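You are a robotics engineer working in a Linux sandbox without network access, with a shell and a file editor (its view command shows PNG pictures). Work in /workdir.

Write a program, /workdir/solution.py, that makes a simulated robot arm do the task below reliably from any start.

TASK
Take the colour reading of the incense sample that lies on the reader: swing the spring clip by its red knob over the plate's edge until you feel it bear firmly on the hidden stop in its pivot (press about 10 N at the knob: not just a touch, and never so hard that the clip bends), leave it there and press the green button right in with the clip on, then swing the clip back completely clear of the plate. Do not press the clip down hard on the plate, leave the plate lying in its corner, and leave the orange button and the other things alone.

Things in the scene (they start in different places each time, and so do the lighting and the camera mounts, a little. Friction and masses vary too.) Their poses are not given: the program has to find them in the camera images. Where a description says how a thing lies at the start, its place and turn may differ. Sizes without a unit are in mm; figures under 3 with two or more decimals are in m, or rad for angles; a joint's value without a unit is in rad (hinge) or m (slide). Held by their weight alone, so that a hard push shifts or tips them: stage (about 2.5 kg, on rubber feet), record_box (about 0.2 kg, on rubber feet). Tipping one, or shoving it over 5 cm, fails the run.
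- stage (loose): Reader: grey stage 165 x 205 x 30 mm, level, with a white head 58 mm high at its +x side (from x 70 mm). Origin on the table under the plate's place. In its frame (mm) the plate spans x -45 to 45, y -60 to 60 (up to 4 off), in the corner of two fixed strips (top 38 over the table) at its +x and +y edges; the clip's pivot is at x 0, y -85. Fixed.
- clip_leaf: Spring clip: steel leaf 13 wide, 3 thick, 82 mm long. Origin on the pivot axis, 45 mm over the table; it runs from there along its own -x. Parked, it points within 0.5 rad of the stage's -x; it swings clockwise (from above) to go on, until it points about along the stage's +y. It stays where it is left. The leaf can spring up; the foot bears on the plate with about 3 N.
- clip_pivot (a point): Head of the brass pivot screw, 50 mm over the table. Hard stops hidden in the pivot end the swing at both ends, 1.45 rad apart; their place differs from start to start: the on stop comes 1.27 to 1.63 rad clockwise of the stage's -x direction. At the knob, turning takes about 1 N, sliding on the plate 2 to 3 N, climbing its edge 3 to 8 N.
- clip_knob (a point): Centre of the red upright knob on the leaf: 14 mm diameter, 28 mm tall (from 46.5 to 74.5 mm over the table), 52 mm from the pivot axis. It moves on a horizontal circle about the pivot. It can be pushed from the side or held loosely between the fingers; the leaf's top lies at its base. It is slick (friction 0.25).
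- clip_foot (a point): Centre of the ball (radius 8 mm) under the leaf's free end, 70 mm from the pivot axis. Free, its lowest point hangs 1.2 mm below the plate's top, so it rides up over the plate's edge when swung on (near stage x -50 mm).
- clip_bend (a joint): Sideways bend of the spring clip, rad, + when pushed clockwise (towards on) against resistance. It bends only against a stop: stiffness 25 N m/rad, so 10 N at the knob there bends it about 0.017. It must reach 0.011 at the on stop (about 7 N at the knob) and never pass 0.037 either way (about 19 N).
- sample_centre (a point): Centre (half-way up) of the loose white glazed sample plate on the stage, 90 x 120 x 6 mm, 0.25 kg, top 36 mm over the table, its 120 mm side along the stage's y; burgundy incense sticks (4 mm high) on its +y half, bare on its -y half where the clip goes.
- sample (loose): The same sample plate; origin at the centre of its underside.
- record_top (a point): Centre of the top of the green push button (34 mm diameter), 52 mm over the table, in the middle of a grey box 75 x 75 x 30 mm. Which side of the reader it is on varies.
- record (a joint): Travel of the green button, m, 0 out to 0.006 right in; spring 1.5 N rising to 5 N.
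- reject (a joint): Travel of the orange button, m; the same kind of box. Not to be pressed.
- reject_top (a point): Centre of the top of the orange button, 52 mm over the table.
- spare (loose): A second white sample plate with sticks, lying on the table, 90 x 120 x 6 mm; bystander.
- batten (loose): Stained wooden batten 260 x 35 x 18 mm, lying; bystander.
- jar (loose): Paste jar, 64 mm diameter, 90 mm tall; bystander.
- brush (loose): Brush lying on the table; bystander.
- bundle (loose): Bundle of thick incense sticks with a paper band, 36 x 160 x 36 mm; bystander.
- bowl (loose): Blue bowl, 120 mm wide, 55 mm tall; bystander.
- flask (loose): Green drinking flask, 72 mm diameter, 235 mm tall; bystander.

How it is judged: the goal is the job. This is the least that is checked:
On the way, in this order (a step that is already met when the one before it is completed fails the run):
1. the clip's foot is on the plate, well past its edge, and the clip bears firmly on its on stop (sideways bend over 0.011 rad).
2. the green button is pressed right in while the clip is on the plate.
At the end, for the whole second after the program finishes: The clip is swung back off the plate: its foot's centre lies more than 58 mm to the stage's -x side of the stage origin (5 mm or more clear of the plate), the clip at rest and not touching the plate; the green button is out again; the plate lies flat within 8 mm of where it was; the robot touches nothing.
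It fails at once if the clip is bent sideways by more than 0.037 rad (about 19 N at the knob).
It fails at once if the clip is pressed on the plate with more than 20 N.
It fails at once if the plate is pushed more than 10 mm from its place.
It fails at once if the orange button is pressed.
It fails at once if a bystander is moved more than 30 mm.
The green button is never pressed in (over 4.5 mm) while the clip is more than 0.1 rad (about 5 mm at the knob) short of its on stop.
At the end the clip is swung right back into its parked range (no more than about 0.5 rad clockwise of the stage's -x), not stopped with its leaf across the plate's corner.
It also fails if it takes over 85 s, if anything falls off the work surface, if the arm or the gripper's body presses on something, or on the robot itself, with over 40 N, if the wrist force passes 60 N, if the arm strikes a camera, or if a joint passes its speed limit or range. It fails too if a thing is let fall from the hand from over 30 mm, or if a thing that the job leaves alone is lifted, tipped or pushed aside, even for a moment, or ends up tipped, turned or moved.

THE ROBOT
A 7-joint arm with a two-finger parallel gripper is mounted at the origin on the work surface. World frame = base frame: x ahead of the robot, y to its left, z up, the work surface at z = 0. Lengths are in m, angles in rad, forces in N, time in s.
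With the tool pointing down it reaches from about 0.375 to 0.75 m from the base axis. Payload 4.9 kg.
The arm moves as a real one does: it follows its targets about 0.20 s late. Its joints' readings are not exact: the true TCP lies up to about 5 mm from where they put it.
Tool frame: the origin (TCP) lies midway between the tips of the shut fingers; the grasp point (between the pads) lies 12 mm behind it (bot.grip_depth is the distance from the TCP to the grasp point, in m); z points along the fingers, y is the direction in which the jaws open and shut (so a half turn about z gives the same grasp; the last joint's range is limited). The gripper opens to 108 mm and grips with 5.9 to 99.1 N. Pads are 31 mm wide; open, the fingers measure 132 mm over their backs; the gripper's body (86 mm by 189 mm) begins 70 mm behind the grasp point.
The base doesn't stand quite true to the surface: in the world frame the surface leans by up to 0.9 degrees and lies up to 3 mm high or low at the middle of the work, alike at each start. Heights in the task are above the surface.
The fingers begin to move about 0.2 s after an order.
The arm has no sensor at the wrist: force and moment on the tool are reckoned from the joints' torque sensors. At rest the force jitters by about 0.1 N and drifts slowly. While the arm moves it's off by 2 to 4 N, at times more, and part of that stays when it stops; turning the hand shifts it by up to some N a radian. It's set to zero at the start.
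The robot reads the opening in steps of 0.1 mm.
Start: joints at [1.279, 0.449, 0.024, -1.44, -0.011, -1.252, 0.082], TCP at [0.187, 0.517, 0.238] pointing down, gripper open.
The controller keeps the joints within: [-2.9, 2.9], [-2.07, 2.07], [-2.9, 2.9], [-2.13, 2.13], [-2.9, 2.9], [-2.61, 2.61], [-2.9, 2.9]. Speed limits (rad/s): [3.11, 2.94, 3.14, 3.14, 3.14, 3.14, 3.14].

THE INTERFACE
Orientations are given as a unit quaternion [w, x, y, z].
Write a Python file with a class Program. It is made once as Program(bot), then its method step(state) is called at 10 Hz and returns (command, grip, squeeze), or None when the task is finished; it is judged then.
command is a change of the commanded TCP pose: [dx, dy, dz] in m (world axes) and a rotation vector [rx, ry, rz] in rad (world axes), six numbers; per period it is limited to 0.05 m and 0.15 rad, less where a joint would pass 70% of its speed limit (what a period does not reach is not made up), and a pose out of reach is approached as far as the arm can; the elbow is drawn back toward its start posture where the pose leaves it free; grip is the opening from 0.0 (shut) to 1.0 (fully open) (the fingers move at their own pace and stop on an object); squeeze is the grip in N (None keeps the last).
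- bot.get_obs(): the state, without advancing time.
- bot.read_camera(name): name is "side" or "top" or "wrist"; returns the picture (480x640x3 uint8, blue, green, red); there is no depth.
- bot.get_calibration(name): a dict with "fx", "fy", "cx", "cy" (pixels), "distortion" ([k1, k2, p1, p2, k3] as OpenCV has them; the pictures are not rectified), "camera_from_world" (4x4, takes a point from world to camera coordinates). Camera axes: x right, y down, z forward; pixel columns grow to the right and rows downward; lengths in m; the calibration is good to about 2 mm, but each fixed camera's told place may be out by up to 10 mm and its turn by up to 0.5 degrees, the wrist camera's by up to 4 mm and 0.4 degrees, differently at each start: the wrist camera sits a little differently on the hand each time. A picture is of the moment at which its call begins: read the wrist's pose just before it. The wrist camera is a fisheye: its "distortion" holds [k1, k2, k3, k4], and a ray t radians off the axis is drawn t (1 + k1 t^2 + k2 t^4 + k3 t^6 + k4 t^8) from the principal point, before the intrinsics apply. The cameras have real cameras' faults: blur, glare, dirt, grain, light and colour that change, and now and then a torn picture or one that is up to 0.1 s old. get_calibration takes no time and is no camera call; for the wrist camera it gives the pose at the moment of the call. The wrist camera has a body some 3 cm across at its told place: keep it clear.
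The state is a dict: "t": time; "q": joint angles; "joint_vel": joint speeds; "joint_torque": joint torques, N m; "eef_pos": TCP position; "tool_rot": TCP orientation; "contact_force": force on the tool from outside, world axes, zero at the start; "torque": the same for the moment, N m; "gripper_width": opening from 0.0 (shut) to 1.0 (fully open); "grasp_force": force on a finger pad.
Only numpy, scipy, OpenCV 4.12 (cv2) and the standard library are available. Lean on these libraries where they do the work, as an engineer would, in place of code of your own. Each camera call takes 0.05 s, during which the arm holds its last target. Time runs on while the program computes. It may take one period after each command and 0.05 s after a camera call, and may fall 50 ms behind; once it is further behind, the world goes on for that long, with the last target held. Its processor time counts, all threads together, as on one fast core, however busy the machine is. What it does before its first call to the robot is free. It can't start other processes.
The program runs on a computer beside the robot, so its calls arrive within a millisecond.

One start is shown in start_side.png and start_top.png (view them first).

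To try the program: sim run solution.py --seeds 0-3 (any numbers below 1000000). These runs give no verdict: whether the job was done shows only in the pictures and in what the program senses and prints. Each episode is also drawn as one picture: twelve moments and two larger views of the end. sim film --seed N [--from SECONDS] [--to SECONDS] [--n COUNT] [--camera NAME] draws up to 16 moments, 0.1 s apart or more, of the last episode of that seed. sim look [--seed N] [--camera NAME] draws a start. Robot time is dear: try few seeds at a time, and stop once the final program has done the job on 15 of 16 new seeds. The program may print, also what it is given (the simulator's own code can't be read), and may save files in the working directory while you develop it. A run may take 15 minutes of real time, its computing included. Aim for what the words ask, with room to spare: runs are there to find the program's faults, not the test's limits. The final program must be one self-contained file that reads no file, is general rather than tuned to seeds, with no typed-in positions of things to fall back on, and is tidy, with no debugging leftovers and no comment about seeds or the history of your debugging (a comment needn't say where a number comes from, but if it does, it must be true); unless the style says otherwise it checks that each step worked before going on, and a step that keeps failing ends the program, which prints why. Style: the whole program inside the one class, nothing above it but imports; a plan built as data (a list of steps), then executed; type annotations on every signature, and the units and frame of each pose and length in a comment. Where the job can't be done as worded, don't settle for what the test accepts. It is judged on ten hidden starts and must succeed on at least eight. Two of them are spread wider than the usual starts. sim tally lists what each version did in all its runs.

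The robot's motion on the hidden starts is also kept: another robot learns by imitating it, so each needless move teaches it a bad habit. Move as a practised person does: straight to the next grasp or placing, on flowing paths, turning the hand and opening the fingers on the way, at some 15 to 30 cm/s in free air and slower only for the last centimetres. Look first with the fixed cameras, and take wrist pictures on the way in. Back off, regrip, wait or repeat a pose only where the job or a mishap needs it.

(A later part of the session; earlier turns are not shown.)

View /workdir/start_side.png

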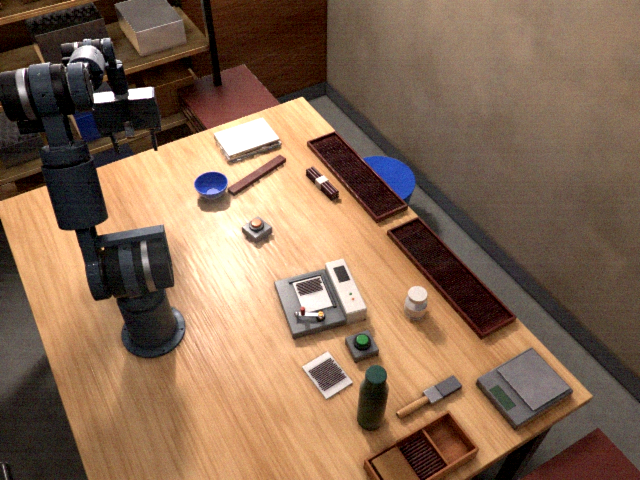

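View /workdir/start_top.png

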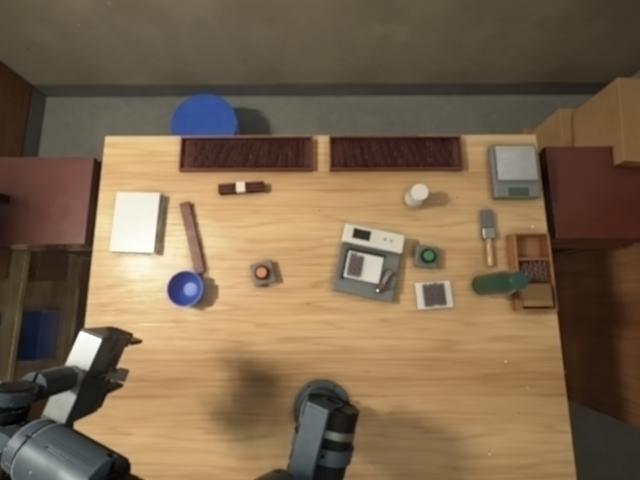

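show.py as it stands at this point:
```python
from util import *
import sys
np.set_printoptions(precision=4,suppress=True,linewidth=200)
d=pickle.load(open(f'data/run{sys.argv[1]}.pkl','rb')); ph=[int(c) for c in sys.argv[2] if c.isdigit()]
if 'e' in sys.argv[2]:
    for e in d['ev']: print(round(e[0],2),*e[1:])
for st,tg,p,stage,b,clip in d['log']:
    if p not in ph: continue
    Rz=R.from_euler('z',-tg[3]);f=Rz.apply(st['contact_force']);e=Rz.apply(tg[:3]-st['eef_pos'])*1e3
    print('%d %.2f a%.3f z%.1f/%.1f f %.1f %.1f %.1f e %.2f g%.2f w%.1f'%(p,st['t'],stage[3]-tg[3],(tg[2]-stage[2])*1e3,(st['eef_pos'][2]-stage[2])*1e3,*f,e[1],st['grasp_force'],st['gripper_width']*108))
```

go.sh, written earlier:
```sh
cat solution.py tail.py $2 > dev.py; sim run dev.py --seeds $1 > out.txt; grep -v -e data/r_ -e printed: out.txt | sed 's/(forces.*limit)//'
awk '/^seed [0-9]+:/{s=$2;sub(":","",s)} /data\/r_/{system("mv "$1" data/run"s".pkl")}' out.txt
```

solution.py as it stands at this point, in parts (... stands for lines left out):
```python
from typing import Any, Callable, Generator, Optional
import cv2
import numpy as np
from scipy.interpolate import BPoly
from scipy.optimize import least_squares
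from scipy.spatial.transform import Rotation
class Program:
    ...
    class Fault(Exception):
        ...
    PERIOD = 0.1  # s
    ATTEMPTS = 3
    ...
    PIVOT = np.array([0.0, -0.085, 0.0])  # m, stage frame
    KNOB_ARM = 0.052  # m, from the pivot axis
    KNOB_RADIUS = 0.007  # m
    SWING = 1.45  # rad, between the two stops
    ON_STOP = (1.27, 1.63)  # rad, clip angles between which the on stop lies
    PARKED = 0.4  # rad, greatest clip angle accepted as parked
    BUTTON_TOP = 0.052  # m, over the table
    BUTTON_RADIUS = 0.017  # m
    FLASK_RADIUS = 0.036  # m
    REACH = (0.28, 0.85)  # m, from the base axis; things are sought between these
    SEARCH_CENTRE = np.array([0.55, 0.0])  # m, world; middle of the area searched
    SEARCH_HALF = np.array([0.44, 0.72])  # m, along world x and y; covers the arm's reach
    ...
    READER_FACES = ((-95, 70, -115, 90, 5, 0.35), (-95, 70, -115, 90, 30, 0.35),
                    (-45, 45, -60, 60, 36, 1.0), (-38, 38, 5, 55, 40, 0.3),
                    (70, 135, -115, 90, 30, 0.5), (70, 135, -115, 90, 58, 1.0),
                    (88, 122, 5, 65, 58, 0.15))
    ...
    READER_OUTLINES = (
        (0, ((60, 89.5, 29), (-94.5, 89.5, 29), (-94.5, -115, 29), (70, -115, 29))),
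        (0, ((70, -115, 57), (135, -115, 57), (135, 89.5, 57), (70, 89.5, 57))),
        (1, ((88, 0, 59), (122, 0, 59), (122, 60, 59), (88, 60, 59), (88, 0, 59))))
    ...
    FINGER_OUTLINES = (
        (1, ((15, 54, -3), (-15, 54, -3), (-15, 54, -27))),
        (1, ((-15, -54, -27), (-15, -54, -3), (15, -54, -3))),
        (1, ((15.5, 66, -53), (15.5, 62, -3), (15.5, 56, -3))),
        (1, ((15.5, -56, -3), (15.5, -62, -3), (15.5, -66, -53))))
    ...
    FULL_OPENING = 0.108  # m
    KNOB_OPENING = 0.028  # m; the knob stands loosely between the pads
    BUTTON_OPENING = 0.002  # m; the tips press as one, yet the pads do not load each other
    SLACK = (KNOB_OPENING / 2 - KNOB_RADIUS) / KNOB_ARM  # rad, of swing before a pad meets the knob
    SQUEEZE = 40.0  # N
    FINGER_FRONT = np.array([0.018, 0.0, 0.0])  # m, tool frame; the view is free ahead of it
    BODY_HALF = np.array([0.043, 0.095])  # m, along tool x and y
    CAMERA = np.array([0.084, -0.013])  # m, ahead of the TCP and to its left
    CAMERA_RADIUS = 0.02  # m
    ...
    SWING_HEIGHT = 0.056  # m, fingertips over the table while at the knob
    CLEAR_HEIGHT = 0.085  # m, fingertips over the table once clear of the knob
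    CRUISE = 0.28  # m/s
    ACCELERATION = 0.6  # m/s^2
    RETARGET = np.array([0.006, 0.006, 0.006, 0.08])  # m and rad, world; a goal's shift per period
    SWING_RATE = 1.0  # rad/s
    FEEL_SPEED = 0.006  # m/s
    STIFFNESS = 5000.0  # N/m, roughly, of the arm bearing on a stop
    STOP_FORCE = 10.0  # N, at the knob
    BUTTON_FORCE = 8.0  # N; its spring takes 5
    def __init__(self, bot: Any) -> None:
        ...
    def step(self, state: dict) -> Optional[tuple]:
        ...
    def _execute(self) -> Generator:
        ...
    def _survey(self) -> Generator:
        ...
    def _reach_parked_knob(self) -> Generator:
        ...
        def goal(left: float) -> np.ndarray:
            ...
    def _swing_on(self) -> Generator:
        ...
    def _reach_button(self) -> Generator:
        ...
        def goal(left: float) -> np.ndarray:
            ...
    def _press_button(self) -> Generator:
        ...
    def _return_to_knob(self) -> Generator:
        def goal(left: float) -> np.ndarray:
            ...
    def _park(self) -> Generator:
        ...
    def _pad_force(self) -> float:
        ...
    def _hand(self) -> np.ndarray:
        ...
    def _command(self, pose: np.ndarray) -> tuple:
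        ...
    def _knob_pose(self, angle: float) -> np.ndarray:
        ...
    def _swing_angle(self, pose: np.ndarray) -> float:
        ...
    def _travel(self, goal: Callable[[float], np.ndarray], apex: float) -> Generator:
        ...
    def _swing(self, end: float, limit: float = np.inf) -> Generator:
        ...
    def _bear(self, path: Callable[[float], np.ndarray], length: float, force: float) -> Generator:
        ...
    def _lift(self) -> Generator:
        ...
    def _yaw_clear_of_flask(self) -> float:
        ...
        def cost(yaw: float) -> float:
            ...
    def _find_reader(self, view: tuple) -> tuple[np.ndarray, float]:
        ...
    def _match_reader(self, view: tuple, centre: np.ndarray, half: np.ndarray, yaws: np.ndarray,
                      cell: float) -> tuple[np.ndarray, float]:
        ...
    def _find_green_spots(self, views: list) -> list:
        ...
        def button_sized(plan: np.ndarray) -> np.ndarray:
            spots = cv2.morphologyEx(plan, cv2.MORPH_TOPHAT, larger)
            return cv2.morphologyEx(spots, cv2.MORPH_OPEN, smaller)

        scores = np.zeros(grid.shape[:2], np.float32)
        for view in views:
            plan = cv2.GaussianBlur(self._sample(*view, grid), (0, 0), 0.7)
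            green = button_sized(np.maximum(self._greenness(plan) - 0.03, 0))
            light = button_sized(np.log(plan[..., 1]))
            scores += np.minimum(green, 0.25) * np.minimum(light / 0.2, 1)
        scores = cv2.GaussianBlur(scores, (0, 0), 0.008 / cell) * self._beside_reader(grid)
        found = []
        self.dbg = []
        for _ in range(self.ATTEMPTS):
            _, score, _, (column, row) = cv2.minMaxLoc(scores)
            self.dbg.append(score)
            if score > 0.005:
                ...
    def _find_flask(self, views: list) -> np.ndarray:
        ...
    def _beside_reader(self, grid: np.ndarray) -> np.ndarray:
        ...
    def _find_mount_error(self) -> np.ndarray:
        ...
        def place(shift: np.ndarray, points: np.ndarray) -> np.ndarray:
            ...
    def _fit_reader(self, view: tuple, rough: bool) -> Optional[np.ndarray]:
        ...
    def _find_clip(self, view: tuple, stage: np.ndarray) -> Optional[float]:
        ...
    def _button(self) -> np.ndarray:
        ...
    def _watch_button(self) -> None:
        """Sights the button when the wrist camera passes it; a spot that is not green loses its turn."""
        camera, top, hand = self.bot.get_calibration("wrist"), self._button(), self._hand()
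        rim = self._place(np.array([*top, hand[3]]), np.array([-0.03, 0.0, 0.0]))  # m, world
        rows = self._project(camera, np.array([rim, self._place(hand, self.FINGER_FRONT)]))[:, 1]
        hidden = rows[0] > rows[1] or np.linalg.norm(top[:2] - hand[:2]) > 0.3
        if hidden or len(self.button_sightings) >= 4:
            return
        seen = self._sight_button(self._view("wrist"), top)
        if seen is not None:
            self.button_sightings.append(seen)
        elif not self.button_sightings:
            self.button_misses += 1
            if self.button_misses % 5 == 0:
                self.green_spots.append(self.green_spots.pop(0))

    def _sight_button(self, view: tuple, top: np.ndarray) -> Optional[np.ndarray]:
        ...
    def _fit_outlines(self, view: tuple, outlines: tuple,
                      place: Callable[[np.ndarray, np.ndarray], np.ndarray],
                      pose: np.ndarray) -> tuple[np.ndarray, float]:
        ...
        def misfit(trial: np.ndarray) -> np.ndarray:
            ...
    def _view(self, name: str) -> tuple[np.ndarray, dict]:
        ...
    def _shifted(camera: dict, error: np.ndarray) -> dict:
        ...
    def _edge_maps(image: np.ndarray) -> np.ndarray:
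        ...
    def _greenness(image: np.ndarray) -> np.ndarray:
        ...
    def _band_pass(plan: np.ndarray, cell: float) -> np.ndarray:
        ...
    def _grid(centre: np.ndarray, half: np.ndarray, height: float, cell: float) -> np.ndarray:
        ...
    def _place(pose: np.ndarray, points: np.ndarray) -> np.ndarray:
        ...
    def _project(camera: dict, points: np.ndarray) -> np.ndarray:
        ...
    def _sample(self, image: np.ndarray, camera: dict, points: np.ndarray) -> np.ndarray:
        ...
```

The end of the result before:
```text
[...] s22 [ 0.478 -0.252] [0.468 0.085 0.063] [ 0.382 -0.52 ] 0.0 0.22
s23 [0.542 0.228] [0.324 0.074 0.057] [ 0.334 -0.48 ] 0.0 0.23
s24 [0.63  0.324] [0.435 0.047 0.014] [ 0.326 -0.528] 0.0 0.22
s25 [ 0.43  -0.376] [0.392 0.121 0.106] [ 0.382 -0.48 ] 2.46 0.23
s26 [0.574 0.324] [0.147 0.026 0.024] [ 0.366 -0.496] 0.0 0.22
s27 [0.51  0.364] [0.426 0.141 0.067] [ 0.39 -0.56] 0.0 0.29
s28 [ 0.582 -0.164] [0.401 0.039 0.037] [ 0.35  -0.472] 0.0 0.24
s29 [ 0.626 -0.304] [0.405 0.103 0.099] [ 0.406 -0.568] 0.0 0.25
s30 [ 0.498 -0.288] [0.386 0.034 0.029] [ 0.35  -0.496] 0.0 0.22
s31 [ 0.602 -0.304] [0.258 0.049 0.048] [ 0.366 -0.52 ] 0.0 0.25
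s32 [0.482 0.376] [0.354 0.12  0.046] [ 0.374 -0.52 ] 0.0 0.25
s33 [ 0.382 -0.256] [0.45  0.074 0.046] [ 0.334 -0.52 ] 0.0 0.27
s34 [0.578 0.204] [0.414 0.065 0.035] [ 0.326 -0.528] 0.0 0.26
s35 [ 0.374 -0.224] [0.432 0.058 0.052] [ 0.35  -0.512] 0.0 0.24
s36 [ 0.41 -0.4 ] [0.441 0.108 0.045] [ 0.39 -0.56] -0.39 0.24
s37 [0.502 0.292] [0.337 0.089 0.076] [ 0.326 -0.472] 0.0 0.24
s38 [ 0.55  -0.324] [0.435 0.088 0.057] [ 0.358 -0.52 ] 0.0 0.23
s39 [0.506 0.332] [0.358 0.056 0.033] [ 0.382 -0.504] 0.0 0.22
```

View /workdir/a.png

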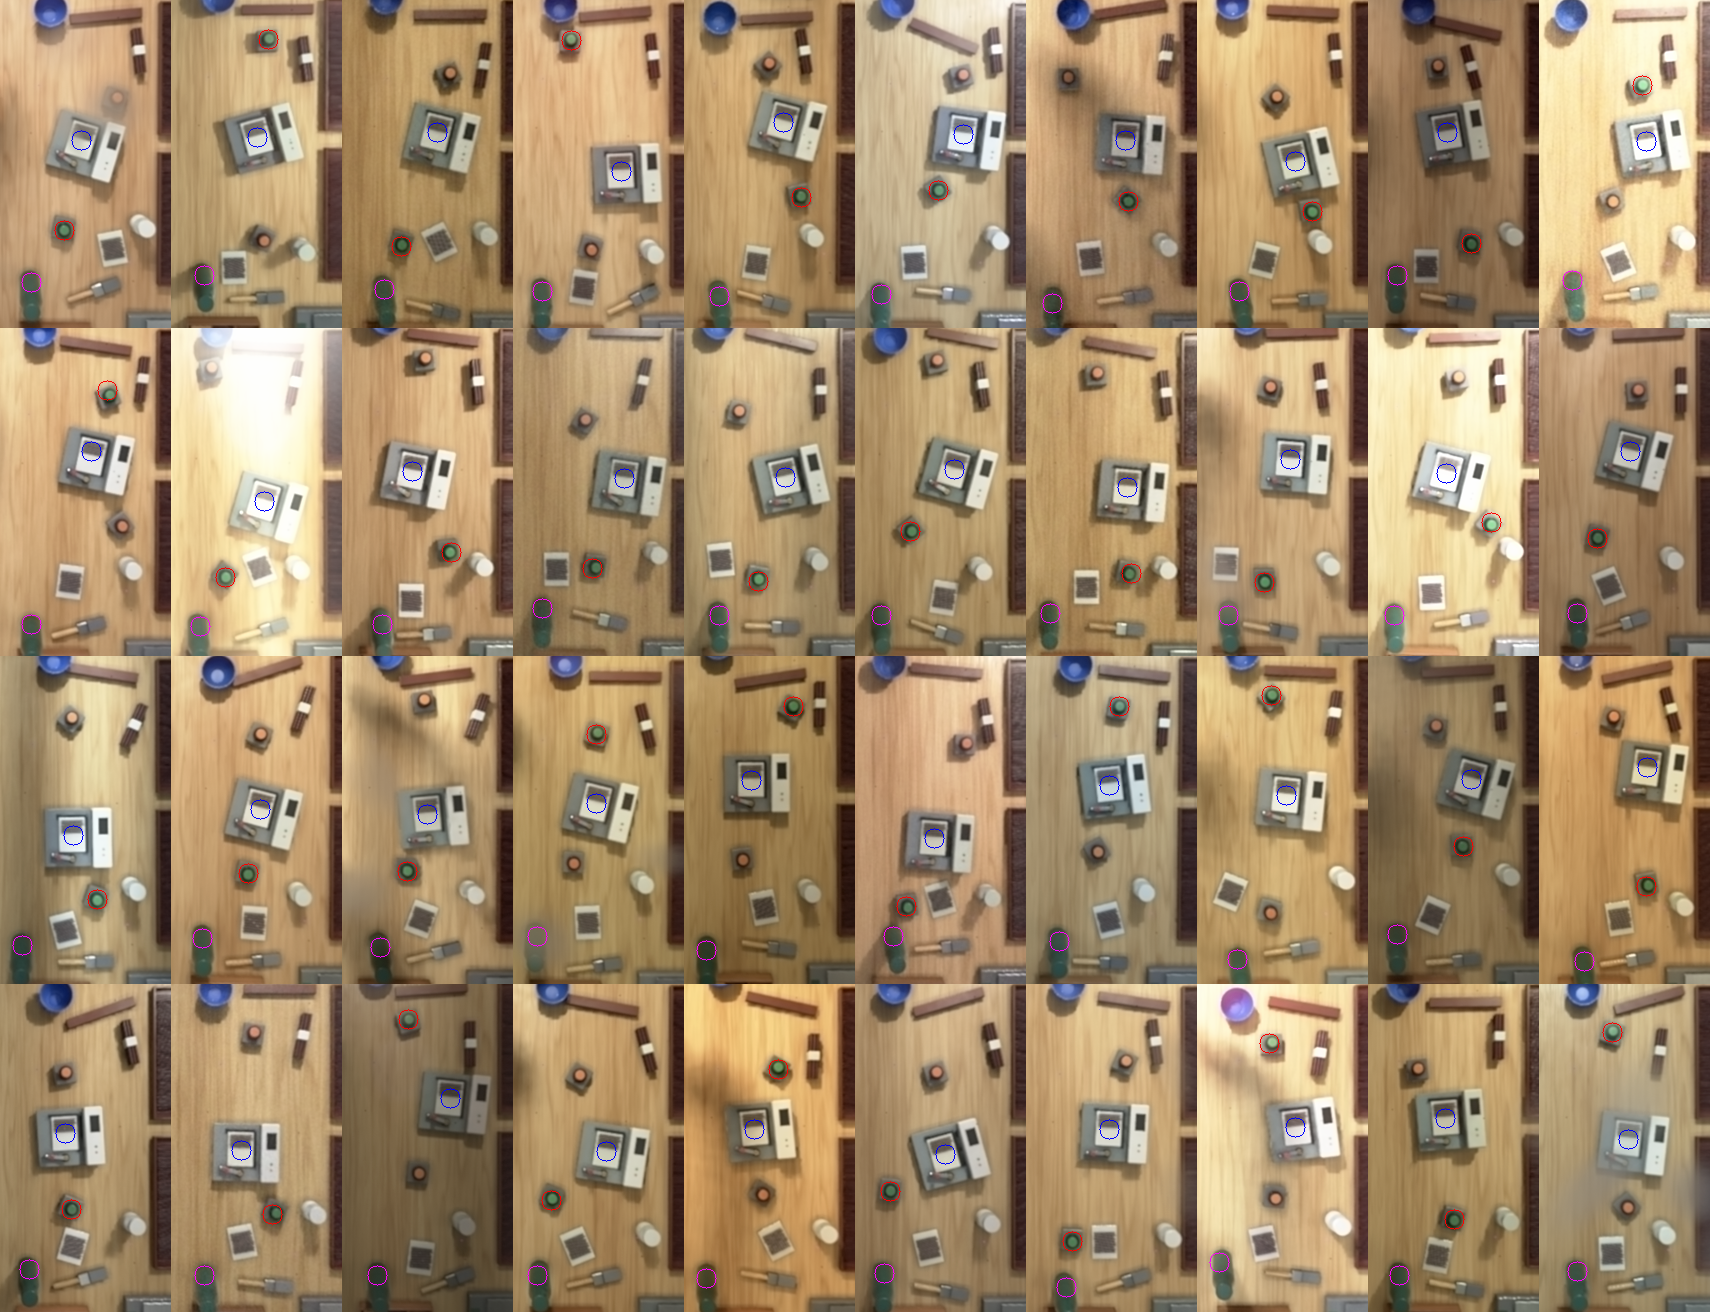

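```bash
cd /workdir; python3 - <<'E'
s=open('solution.py').read()
s=s.replace('''        hidden = rows[0] > rows[1] or np.linalg.norm(top[:2] - hand[:2]) > 0.3
''','''        eye = np.linalg.inv(camera["camera_from_world"])[:2, 3]  # m, world
        hidden = rows[0] > rows[1] or np.linalg.norm(top[:2] - eye) > 0.22
''').replace("if score > 0.005:","if score > 0.04:")
open('solution.py','w').write(s)
E
bash go.sh 3-4; bash go.sh 25; python3 show.py 3 e246 | grep -v -e match -e outlines; python3 show.py 4 2 | tail -22;python3 show.py 25 2 | tail -22; for s in 4 25; do python3 show.py $s e | grep -v match | tail -12; done
```

```text
seed 3: stopped at 0.39 s: the program stopped with an error, or used up its computing time (0.39 s, 0.14 s of it while the program computed)
  peaks : {'wrist_N': 0.03, 'joint_speed': 0.0}
    Traceback (most recent call last):
      File "/workdir/dev.py", line 609, in step
        c=super().step(st); s.log.append((st,tg,s.phase,s.stage.copy(),s.button.copy(),s.clip))
                                                                       ^^^^^^^^
    AttributeError: 'Program' object has no attribute 'button'
seed 4: stopped at 0.40 s: the program stopped with an error, or used up its computing time (0.4 s, 0.15 s of it while the program computed)
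  peaks : {'wrist_N': 0.03, 'joint_speed': 0.0}
    Traceback (most recent call last):
      File "/workdir/dev.py", line 609, in step
        c=super().step(st); s.log.append((st,tg,s.phase,s.stage.copy(),s.button.copy(),s.clip))
                                                                       ^^^^^^^^
    AttributeError: 'Program' object has no attribute 'button'
2 run
seed 25: stopped at 0.36 s: the program stopped with an error, or used up its computing time (0.36 s, 0.11 s of it while the program computed)
  peaks : {'wrist_N': 0.03, 'joint_speed': 0.0}
    Traceback (most recent call last):
      File "/workdir/dev.py", line 609, in step
        c=super().step(st); s.log.append((st,tg,s.phase,s.stage.copy(),s.button.copy(),s.clip))
                                                                       ^^^^^^^^
    AttributeError: 'Program' object has no attribute 'button'
1 run
0.0 _find_button [0.454 0.352 0.052]
0.0 _find_flask [ 0.65 -0.14]
3.09 _find_clip 0.1450000000000008
3.24 _find_clip 0.12000000000000077
3.39 _find_clip 0.12000000000000076
3.54 _find_clip 0.11500000000000077
3.69 _find_clip 0.11000000000000075
3.84 _find_clip 0.11000000000000076
3.99 _find_clip 0.11500000000000077
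4.14 _find_clip 0.11500000000000077
15.69 _find_clip 1.4900000000000022
16.64 _yaw_clear_of_flask -1.45975631445555
18.64 _sight_button None
18.79 _sight_button None
18.94 _sight_button None
19.09 _sight_button None
19.24 _sight_button None
29.29 _find_clip 0.310000000000001
2 4.69 a0.115 z56.0/63.9 f -0.6 -1.7 -2.3 e -0.28 g0.00 w28.0
2 4.79 a0.115 z56.0/59.7 f -0.6 -1.4 -1.3 e -0.15 g0.00 w28.0
2 4.89 a0.115 z56.0/57.3 f -1.3 -0.2 -0.7 e -2.39 g0.00 w28.0
2 4.99 a0.115 z56.0/56.1 f -1.8 -1.1 -2.7 e -3.83 g0.00 w28.0
2 5.09 a0.115 z56.0/55.6 f 1.0 -1.5 -2.0 e -4.27 g0.00 w28.0
2 5.19 a0.173 z56.0/55.8 f 0.6 -0.8 -2.8 e 0.92 g0.00 w28.0
2 5.29 a0.230 z56.0/55.9 f 0.6 -0.5 -3.0 e 4.25 g0.00 w28.0
2 5.39 a0.288 z56.0/56.1 f 0.9 -2.5 -1.9 e 5.76 g0.00 w28.0
2 5.49 a0.346 z56.0/56.5 f 1.5 -2.7 -2.2 e 6.11 g0.00 w28.0
2 5.59 a0.403 z56.0/56.9 f 1.7 -1.1 -2.4 e 6.11 g0.00 w28.0
2 5.69 a0.461 z56.0/56.8 f 1.9 -2.1 -1.3 e 6.12 g0.00 w28.0
2 5.79 a0.519 z56.0/56.6 f 3.1 -2.3 -1.7 e 6.23 g0.54 w28.0
2 5.89 a0.577 z56.0/56.6 f 0.5 -2.8 -2.9 e 6.55 g0.59 w28.0
2 5.99 a0.634 z56.0/56.6 f 0.6 -3.0 -1.8 e 6.61 g0.63 w28.0
2 6.09 a0.692 z56.0/56.6 f 0.6 -2.4 -1.5 e 6.63 g0.67 w28.0
2 6.19 a0.750 z56.0/56.6 f 1.3 -2.6 -0.8 e 6.67 g0.71 w28.0
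2 6.29 a0.807 z56.0/56.5 f 3.5 -3.4 -0.1 e 6.66 g0.75 w28.0
2 6.39 a0.865 z56.0/56.6 f 0.4 -3.3 -1.4 e 6.66 g0.76 w28.0
2 6.49 a0.923 z56.0/56.5 f 0.9 -4.0 -1.4 e 6.64 g0.76 w28.0
2 6.59 a0.980 z56.0/56.5 f 0.8 -2.6 -0.3 e 6.65 g0.76 w28.0
2 6.69 a1.038 z56.0/56.5 f 0.4 -4.4 -0.5 e 6.61 g0.78 w28.0
2 6.79 a1.096 z56.0/56.5 f 0.5 -4.3 -2.0 e 6.57 g0.77 w28.0
2 6.89 a1.153 z56.0/56.5 f 0.5 -3.3 -2.5 e 6.55 g0.78 w28.0
2 6.99 a1.161 z56.0/56.4 f 2.6 -4.5 -0.4 e 4.12 g1.10 w28.0
2 7.09 a1.169 z56.0/56.4 f 3.6 -5.4 0.1 e 2.93 g1.26 w28.0
2 7.19 a1.177 z56.0/56.2 f 3.2 -4.0 -0.6 e 2.08 g1.25 w28.0
2 7.29 a1.184 z56.0/55.5 f 3.4 -5.0 -0.9 e 1.53 g1.30 w28.0
2 7.39 a1.192 z56.0/55.7 f 1.6 -5.7 -1.9 e 1.05 g1.29 w28.0
2 7.49 a1.200 z56.0/55.9 f 2.2 -5.2 -3.9 e 0.67 g1.03 w28.0
2 7.59 a1.207 z56.0/55.9 f 2.7 -4.2 -3.1 e 0.66 g1.02 w28.0
2 7.69 a1.215 z56.0/56.0 f 1.8 -3.5 -2.5 e 0.71 g1.02 w28.0
2 7.79 a1.223 z56.0/56.0 f 1.0 -3.9 -3.0 e 0.72 g1.04 w28.0
2 7.89 a1.230 z56.0/56.0 f 1.5 -3.9 -3.2 e 0.73 g1.06 w28.0
2 7.99 a1.238 z56.0/56.0 f 0.6 -4.1 -2.8 e 0.73 g1.09 w28.0
2 8.09 a1.246 z56.0/56.0 f 1.2 -4.3 -2.3 e 0.73 g1.11 w28.0
2 8.19 a1.253 z56.0/56.0 f 2.0 -4.7 -3.2 e 0.75 g1.13 w28.0
2 8.29 a1.261 z56.0/56.0 f 1.4 -4.2 -3.0 e 0.74 g1.16 w28.0
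2 8.39 a1.269 z56.0/56.0 f 2.1 -4.3 -2.7 e 0.72 g1.16 w28.0
2 8.49 a1.277 z56.0/56.0 f 1.3 -5.1 -3.3 e 0.69 g1.15 w28.0
2 8.59 a1.284 z56.0/56.0 f 0.6 -3.9 -3.7 e 0.71 g1.17 w28.0
2 8.69 a1.292 z56.0/56.0 f 0.3 -4.3 -2.9 e 0.72 g1.18 w28.0
2 8.79 a1.300 z56.0/56.0 f -0.5 -4.3 -2.7 e 0.74 g1.20 w28.0
2 8.89 a1.307 z56.0/56.0 f -0.4 -4.1 -2.6 e 0.71 g1.19 w28.0
2 8.99 a1.315 z56.0/56.1 f -0.1 -3.6 -2.6 e 0.69 g1.20 w28.0
2 9.09 a1.323 z56.0/56.0 f -0.4 -4.1 -2.7 e 0.65 g1.19 w28.0
2 9.19 a1.330 z56.0/56.0 f -0.1 -4.7 -2.3 e 0.63 g1.20 w28.0
2 9.29 a1.338 z56.0/56.1 f -0.0 -5.2 -1.8 e 0.56 g1.20 w28.0
2 9.39 a1.346 z56.0/56.0 f 0.2 -5.6 -2.7 e 0.55 g1.23 w28.0
2 9.49 a1.353 z56.0/56.0 f 0.5 -5.0 -1.3 e 0.55 g1.20 w28.0
2 9.59 a1.361 z56.0/56.0 f 0.8 -4.7 -1.2 e 0.69 g1.16 w28.0
2 9.69 a1.369 z56.0/56.0 f 1.3 -4.4 -0.4 e 0.86 g1.13 w28.0
2 9.79 a1.377 z56.0/55.9 f 1.9 -4.0 -0.6 e 1.00 g1.06 w28.0
2 9.89 a1.384 z56.0/56.0 f 2.3 -3.8 -0.6 e 0.94 g1.06 w28.0
2 9.99 a1.392 z56.0/55.9 f 1.8 -3.9 0.2 e 0.82 g1.03 w28.0
2 10.09 a1.400 z56.0/56.0 f 1.3 -3.6 -1.1 e 0.76 g1.01 w28.0
2 10.19 a1.407 z56.0/56.0 f 2.1 -3.5 -0.8 e 0.72 g0.99 w28.0
2 10.29 a1.415 z56.0/56.0 f 3.3 -3.5 -1.4 e 0.69 g0.98 w28.0
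2 10.39 a1.423 z56.0/56.0 f 2.6 -4.2 -2.8 e 0.70 g0.98 w28.0
2 10.49 a1.430 z56.0/56.0 f 2.0 -5.5 -1.5 e 0.69 g0.98 w28.0
2 10.59 a1.438 z56.0/56.0 f 1.1 -4.7 -2.1 e 0.69 g0.98 w28.0
2 10.69 a1.446 z56.0/56.0 f 2.2 -4.2 -2.7 e 0.72 g0.99 w28.0
2 10.79 a1.453 z56.0/56.0 f 2.2 -3.8 -2.2 e 0.71 g0.99 w28.0
2 10.89 a1.461 z56.0/56.0 f 1.9 -3.9 -1.8 e 0.71 g0.97 w28.0
2 10.99 a1.469 z56.0/56.1 f 1.7 -3.5 -2.3 e 0.67 g0.93 w28.0
2 11.09 a1.477 z56.0/56.1 f 2.1 -3.2 -3.0 e 0.65 g0.90 w28.0
2 11.19 a1.484 z56.0/56.2 f 1.6 -3.3 -2.8 e 0.63 g0.91 w28.0
2 11.29 a1.492 z56.0/56.3 f 2.1 -4.1 -3.9 e 0.61 g0.93 w28.0
2 11.39 a1.500 z56.0/56.4 f 2.3 -4.0 -3.5 e 0.56 g0.93 w28.0
2 11.49 a1.507 z56.0/56.5 f 1.3 -4.6 -5.0 e 0.52 g0.93 w28.0
2 11.59 a1.515 z56.0/56.5 f 1.6 -4.7 -3.8 e 0.51 g0.96 w28.0
2 11.69 a1.523 z56.0/56.5 f 1.4 -4.7 -2.3 e 0.60 g1.14 w28.0
2 11.79 a1.530 z56.0/56.4 f 2.2 -5.1 -1.7 e 0.62 g1.19 w28.0
2 11.89 a1.538 z56.0/56.3 f 1.8 -4.3 -2.4 e 0.64 g1.13 w28.0
2 11.99 a1.546 z56.0/56.2 f 1.7 -3.5 -1.9 e 0.65 g1.11 w28.0
2 12.09 a1.553 z56.0/56.1 f 2.2 -3.9 -2.0 e 0.68 g1.09 w28.0
2 12.19 a1.561 z56.0/56.1 f 2.1 -3.5 -1.5 e 0.68 g1.10 w28.0
2 12.29 a1.569 z56.0/56.1 f 2.4 -2.9 -1.3 e 0.66 g1.12 w28.0
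2 12.39 a1.577 z56.0/56.1 f 2.9 -3.5 -0.4 e 0.68 g1.07 w28.0
2 12.49 a1.584 z56.0/56.0 f 2.2 -4.2 -1.7 e 0.68 g1.03 w28.0
2 12.59 a1.592 z56.0/56.0 f 1.4 -3.3 -2.0 e 0.70 g1.07 w28.0
2 12.69 a1.600 z56.0/56.0 f 2.7 -4.3 -1.5 e 0.70 g1.06 w28.0
2 12.79 a1.607 z56.0/56.0 f 2.4 -4.9 -0.8 e 0.70 g1.02 w28.0
2 12.89 a1.615 z56.0/56.1 f 1.7 -5.0 -1.5 e 0.68 g1.06 w28.0
2 12.99 a1.623 z56.0/56.0 f 2.0 -4.2 -2.2 e 0.71 g1.07 w28.0
2 13.09 a1.630 z56.0/56.0 f 1.4 -4.1 -1.9 e 0.69 g1.04 w28.0
2 13.19 a1.638 z56.0/56.0 f 2.3 -3.9 -1.6 e 0.71 g1.07 w28.0
2 13.29 a1.646 z56.0/56.0 f 2.2 -4.5 -2.3 e 0.70 g1.08 w28.0
2 13.39 a1.653 z56.0/56.0 f 2.0 -3.3 -2.7 e 0.70 g1.06 w28.0
2 13.49 a1.661 z56.0/56.0 f 2.1 -3.5 -1.6 e 0.72 g1.08 w28.0
2 13.59 a1.669 z56.0/56.0 f 2.0 -3.0 -2.6 e 0.71 g1.12 w28.0
2 13.69 a1.677 z56.0/56.0 f 1.4 -2.7 -0.9 e 0.71 g1.10 w28.0
2 13.79 a1.684 z56.0/56.0 f 2.0 -4.1 -0.1 e 0.69 g1.11 w28.0
2 13.89 a1.692 z56.0/56.0 f 1.6 -3.9 -0.5 e 0.73 g1.11 w28.0
2 13.99 a1.700 z56.0/56.0 f 1.2 -3.6 -0.4 e 0.72 g1.13 w28.0
2 14.09 a1.707 z56.0/56.0 f 0.8 -4.2 -1.2 e 0.70 g1.14 w28.0
2 14.19 a1.715 z56.0/56.0 f 0.8 -3.9 -0.4 e 0.72 g1.15 w28.0
2 14.29 a1.723 z56.0/56.0 f 1.0 -3.7 -1.5 e 0.73 g1.16 w28.0
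2 14.39 a1.730 z56.0/56.0 f 2.2 -3.2 -1.2 e 0.73 g1.18 w28.0
2 14.49 a1.738 z56.0/56.0 f 1.2 -4.2 -1.7 e 0.71 g1.23 w28.0
2 14.59 a1.746 z56.0/56.0 f 1.4 -5.7 -1.2 e 0.74 g1.20 w28.0
2 14.69 a1.753 z56.0/56.0 f 0.6 -5.8 -2.3 e 0.71 g1.21 w28.0
2 14.79 a1.753 z56.0/56.0 f 1.8 -5.8 -2.2 e 0.31 g1.21 w28.0
2 14.89 a1.753 z56.0/56.0 f 1.6 -5.2 -1.8 e 0.09 g1.14 w28.0
2 14.99 a1.753 z56.0/55.9 f 1.8 -5.4 -2.0 e -0.06 g1.15 w28.0
2 15.09 a1.753 z56.0/55.8 f 2.6 -5.6 -2.2 e -0.24 g1.17 w28.0
2 15.19 a1.753 z56.0/55.6 f 2.7 -4.3 -2.0 e -0.31 g0.81 w28.0
2 15.29 a1.753 z56.0/55.6 f 2.8 -3.3 -2.5 e -0.20 g0.31 w28.0
2 15.39 a1.753 z56.0/55.8 f 3.1 -3.0 -2.5 e -0.19 g0.25 w28.0
2 15.49 a1.753 z56.0/55.9 f 3.3 -2.6 -3.1 e -0.18 g0.22 w28.0
2 15.59 a1.753 z56.0/56.0 f 3.4 -2.5 -2.9 e -0.18 g0.19 w28.0
2 15.69 a1.753 z56.0/56.0 f 3.2 -2.1 -2.6 e -0.14 g0.15 w28.0
2 15.84 a1.490 z56.0/55.9 f 2.7 -0.7 -2.1 e -13.61 g0.00 w28.0
2 15.94 a1.490 z56.0/55.1 f 2.7 -1.7 -1.2 e -5.89 g0.00 w28.0
2 16.04 a1.490 z56.0/56.2 f 3.0 -2.6 -3.7 e 0.56 g0.00 w28.0
2 16.14 a1.490 z56.0/56.8 f 3.3 -3.0 -3.0 e 2.76 g0.00 w28.0
2 16.24 a1.490 z56.0/56.8 f 2.3 -2.3 -0.9 e 1.30 g0.00 w28.0
2 16.34 a1.490 z56.0/56.3 f 2.7 -1.6 -1.4 e 0.26 g0.00 w28.0
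2 16.44 a1.490 z56.0/55.9 f 2.8 -2.1 -1.1 e 0.11 g0.00 w28.0
2 16.54 a1.490 z56.0/56.0 f 2.6 -2.5 -1.3 e 0.01 g0.00 w28.0
4 19.79 a1.490 z58.0/62.8 f 2.4 -1.3 -2.4 e -0.26 g0.00 w0.4
4 19.89 a1.490 z57.5/59.9 f 1.1 0.8 -0.7 e -0.13 g0.00 w0.4
4 19.99 a1.490 z57.0/58.6 f 0.1 -0.1 -0.1 e -0.13 g0.00 w0.4
4 20.09 a1.490 z56.5/57.9 f 0.5 -1.2 -0.8 e -0.23 g0.00 w0.4
4 20.19 a1.490 z56.0/57.3 f 1.2 -1.5 -0.1 e -0.21 g0.00 w0.4
4 20.29 a1.490 z55.5/56.7 f 1.6 -2.4 -1.1 e -0.17 g0.00 w0.4
4 20.39 a1.490 z55.0/56.1 f 1.1 -2.9 -1.1 e -0.11 g0.00 w0.4
4 20.49 a1.490 z54.5/55.5 f 1.0 -2.2 -2.2 e -0.09 g0.00 w0.4
4 20.59 a1.490 z54.0/55.1 f 1.3 -2.0 -0.5 e -0.10 g0.75 w0.4
4 20.69 a1.490 z53.5/54.6 f 1.4 -2.4 0.2 e -0.10 g0.88 w0.4
4 20.79 a1.490 z53.0/54.1 f 1.9 -2.6 0.0 e -0.10 g1.03 w0.4
4 20.89 a1.490 z52.5/53.6 f 2.0 -2.0 0.4 e -0.13 g1.18 w0.4
4 20.99 a1.490 z52.0/53.1 f 1.8 -1.9 0.4 e -0.12 g1.33 w0.4
4 21.09 a1.490 z51.5/52.6 f 2.0 -2.1 1.0 e -0.13 g1.47 w0.4
4 21.19 a1.490 z51.0/52.1 f 1.9 -2.2 1.9 e -0.15 g1.62 w0.4
4 21.29 a1.490 z50.5/51.6 f 2.6 -2.4 3.0 e -0.15 g1.76 w0.4
4 21.39 a1.490 z50.0/51.1 f 3.2 -1.6 2.8 e -0.17 g1.91 w0.4
4 21.49 a1.490 z49.5/50.6 f 2.9 -1.4 3.0 e -0.16 g2.05 w0.4
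4 21.59 a1.490 z49.0/50.1 f 3.2 -1.7 3.1 e -0.15 g2.20 w0.4
4 21.69 a1.490 z48.5/49.6 f 3.0 -1.5 3.4 e -0.17 g2.34 w0.4
4 21.79 a1.490 z48.0/49.2 f 2.8 -2.0 10.5 e -0.23 g5.45 w0.4
4 21.89 a1.490 z48.0/49.1 f 3.1 -2.8 13.6 e -0.22 g7.04 w0.4
4 21.99 a1.490 z48.0/49.1 f 3.1 -3.2 15.8 e -0.23 g8.16 w0.4
4 22.09 a1.490 z48.0/49.0 f 2.9 -3.2 16.5 e -0.24 g8.55 w0.4
4 22.19 a1.490 z48.0/49.0 f 2.9 -3.0 17.2 e -0.22 g8.82 w0.4
4 22.29 a1.490 z48.0/49.0 f 2.8 -2.8 17.3 e -0.22 g8.86 w0.4
6 25.29 a1.490 z56.0/60.5 f 1.3 -0.6 -2.3 e -0.31 g0.00 w28.0
6 25.39 a1.490 z56.0/57.8 f 2.2 -1.8 -2.3 e -0.14 g0.00 w28.0
6 25.49 a1.490 z56.0/56.9 f 2.5 -1.2 -1.8 e 2.12 g0.00 w28.0
6 25.59 a1.490 z56.0/56.4 f 2.8 -1.5 -2.5 e 3.76 g0.00 w28.0
6 25.69 a1.490 z56.0/56.3 f 3.6 -1.7 -1.3 e 4.01 g0.00 w28.0
6 25.79 a1.490 z56.0/56.1 f 2.0 -1.7 -1.6 e 1.87 g0.00 w28.0
6 25.89 a1.420 z56.0/55.8 f 2.3 -0.9 -1.3 e -2.85 g0.00 w28.0
6 25.99 a1.350 z56.0/55.2 f 1.8 -1.7 -4.6 e -5.28 g0.00 w28.0
6 26.09 a1.280 z56.0/54.9 f 0.9 -1.0 -2.8 e -6.10 g0.00 w28.0
6 26.19 a1.210 z56.0/55.1 f 2.5 -1.6 -1.8 e -6.54 g0.00 w28.0
6 26.29 a1.140 z56.0/55.3 f 2.0 -2.0 -3.2 e -6.68 g0.00 w28.0
6 26.39 a1.070 z56.0/55.4 f 4.1 -0.3 -1.8 e -6.85 g0.92 w28.0
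6 26.49 a1.000 z56.0/55.5 f 1.7 0.1 -4.1 e -7.40 g0.95 w28.0
6 26.59 a0.930 z56.0/55.6 f 3.1 -0.4 -1.4 e -7.44 g0.96 w28.0
6 26.69 a0.860 z56.0/55.5 f 2.9 -0.4 -3.7 e -7.44 g0.96 w28.0
6 26.79 a0.790 z56.0/55.6 f 2.6 -1.9 -2.9 e -7.45 g0.97 w28.0
6 26.89 a0.720 z56.0/55.6 f 3.5 -0.9 -1.3 e -7.48 g0.96 w28.0
6 26.99 a0.650 z56.0/55.6 f 2.5 0.8 -2.6 e -7.47 g0.96 w28.0
6 27.09 a0.580 z56.0/55.6 f 2.3 -1.0 -2.7 e -7.50 g0.97 w28.0
6 27.19 a0.510 z56.0/55.6 f 3.1 -1.1 -3.0 e -7.53 g0.95 w28.0
6 27.29 a0.440 z56.0/55.5 f 1.0 -2.0 -3.4 e -7.37 g0.61 w28.0
6 27.39 a0.370 z56.0/55.4 f 1.0 -0.4 -3.2 e -7.29 g0.59 w28.0
6 27.49 a0.300 z56.0/55.5 f -0.1 -0.3 -2.3 e -7.27 g0.59 w28.0
6 27.59 a0.230 z56.0/55.5 f 1.2 -1.5 -3.5 e -7.27 g0.58 w28.0
6 27.69 a0.160 z56.0/55.5 f 0.7 -2.2 -2.7 e -7.23 g0.57 w28.0
6 27.79 a0.160 z56.0/55.5 f -0.3 -2.5 -2.9 e -3.83 g0.54 w28.0
6 27.89 a0.160 z56.0/55.5 f 1.3 -3.3 -1.4 e -3.86 g0.52 w28.0
6 27.99 a0.160 z56.0/55.6 f 0.6 -1.9 -2.2 e -4.45 g0.54 w28.0
6 28.09 a0.160 z56.0/56.1 f -1.5 -1.1 -2.5 e -4.21 g0.64 w28.0
6 28.19 a0.160 z63.0/56.5 f -0.1 -1.6 -2.6 e -1.87 g0.59 w28.0
6 28.29 a0.160 z70.0/58.4 f 1.2 -1.5 -3.4 e -0.63 g0.50 w28.0
6 28.39 a0.160 z77.0/63.6 f 0.9 -0.1 -3.8 e -0.26 g0.49 w28.0
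6 28.49 a0.160 z84.0/70.7 f -0.7 -0.6 -2.5 e -0.18 g0.48 w28.0
6 28.59 a0.160 z91.0/78.0 f 0.9 -1.4 -3.0 e -0.03 g0.00 w28.0
6 28.69 a0.160 z98.0/85.1 f 0.1 -0.9 -1.9 e 0.26 g0.00 w28.0
6 28.79 a0.160 z105.0/92.0 f 0.4 -1.3 -2.1 e 0.23 g0.00 w28.0
6 28.89 a0.160 z112.0/98.9 f 1.3 -2.0 -3.3 e 0.12 g0.00 w28.0
6 28.99 a0.160 z112.0/105.6 f 0.6 -2.9 -0.8 e 0.12 g0.00 w28.0
6 29.09 a0.160 z112.0/110.0 f -0.0 -2.0 -1.9 e 0.11 g0.00 w28.0
6 29.19 a0.160 z112.0/111.3 f -0.6 -0.7 -2.7 e 0.05 g0.00 w28.0
6 29.29 a0.160 z112.0/112.0 f -1.5 -1.3 -2.5 e 0.02 g0.00 w28.0
2 13.75 a1.730 z56.0/56.0 f -6.9 1.3 1.0 e 0.71 g1.01 w28.0
2 13.85 a1.738 z56.0/56.0 f -7.0 1.6 1.0 e 0.73 g1.02 w28.0
2 13.95 a1.745 z56.0/56.0 f -6.8 1.6 0.8 e 0.73 g1.02 w28.0
2 14.05 a1.753 z56.0/56.0 f -6.4 1.7 1.8 e 0.73 g1.03 w28.0
2 14.15 a1.753 z56.0/56.0 f -6.0 1.8 1.5 e 0.33 g1.03 w28.0
2 14.25 a1.753 z56.0/56.0 f -6.9 1.6 0.7 e 0.10 g1.02 w28.0
2 14.35 a1.753 z56.0/55.9 f -6.6 1.4 0.8 e -0.08 g0.96 w28.0
2 14.45 a1.753 z56.0/55.7 f -6.5 1.6 0.9 e -0.28 g0.98 w28.0
2 14.55 a1.753 z56.0/55.6 f -7.0 2.5 0.6 e -0.25 g0.54 w28.0
2 14.65 a1.753 z56.0/55.7 f -7.0 3.1 0.4 e -0.14 g0.25 w28.0
2 14.75 a1.753 z56.0/55.8 f -6.5 3.3 0.1 e -0.15 g0.23 w28.0
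2 14.85 a1.753 z56.0/56.0 f -6.3 3.2 0.4 e -0.15 g0.20 w28.0
2 14.95 a1.753 z56.0/56.0 f -6.1 3.6 0.3 e -0.16 g0.17 w28.0
2 15.05 a1.753 z56.0/56.1 f -5.8 3.9 0.3 e -0.13 g0.14 w28.0
2 15.20 a1.490 z56.0/55.9 f -4.6 6.4 1.0 e -13.63 g0.00 w28.0
2 15.30 a1.490 z56.0/55.2 f -4.4 4.7 -1.3 e -5.96 g0.00 w28.0
2 15.40 a1.490 z56.0/56.2 f -4.5 2.1 1.5 e 0.82 g0.00 w28.0
2 15.50 a1.490 z56.0/56.7 f -4.0 4.0 -0.3 e 2.73 g0.00 w28.0
2 15.60 a1.490 z56.0/56.7 f -4.3 4.5 1.1 e 1.27 g0.00 w28.0
2 15.70 a1.490 z56.0/56.3 f -4.2 4.3 1.1 e 0.26 g0.00 w28.0
2 15.80 a1.490 z56.0/56.0 f -4.5 4.1 1.7 e 0.11 g0.00 w28.0
2 15.90 a1.490 z56.0/56.0 f -4.1 4.1 1.8 e 0.03 g0.00 w28.0
3.3 _find_clip 0.2800000000000009
3.45 _fit_outlines (array([ 0.6061,  0.0766,  0.0011, -0.2673]), 0.78)
3.45 _find_clip 0.2850000000000009
3.6 _fit_outlines (array([ 0.6061,  0.0768,  0.001 , -0.2668]), 0.76)
3.6 _find_clip 0.29000000000000087
15.05 _find_clip 1.490000000000002
16.0 _yaw_clear_of_flask -1.7575697760699966
17.2 _sight_button [ 0.67 -0.19]
17.35 _sight_button [ 0.67  -0.189]
17.5 _sight_button [ 0.669  -0.1905]
17.65 _sight_button [ 0.669 -0.19 ]
26.6 _find_clip 0.305000000000001
Traceback (most recent call last):
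  File "/workdir/show.py", line 4, in <module>
    d=pickle.load(open(f'data/run{sys.argv[1]}.pkl','rb')); ph=[int(c) for c in sys.argv[2] if c.isdigit()]
                  ~~~~^^^^^^^^^^^^^^^^^^^^^^^^^^^^^^^^^^^
FileNotFoundError: [Errno 2] No such file or directory: 'data/run25.pkl'
Traceback (most recent call last):
  File "/workdir/show.py", line 4, in <module>
    d=pickle.load(open(f'data/run{sys.argv[1]}.pkl','rb')); ph=[int(c) for c in sys.argv[2] if c.isdigit()]
                  ~~~~^^^^^^^^^^^^^^^^^^^^^^^^^^^^^^^^^^^
FileNotFoundError: [Errno 2] No such file or directory: 'data/run25.pkl'
```

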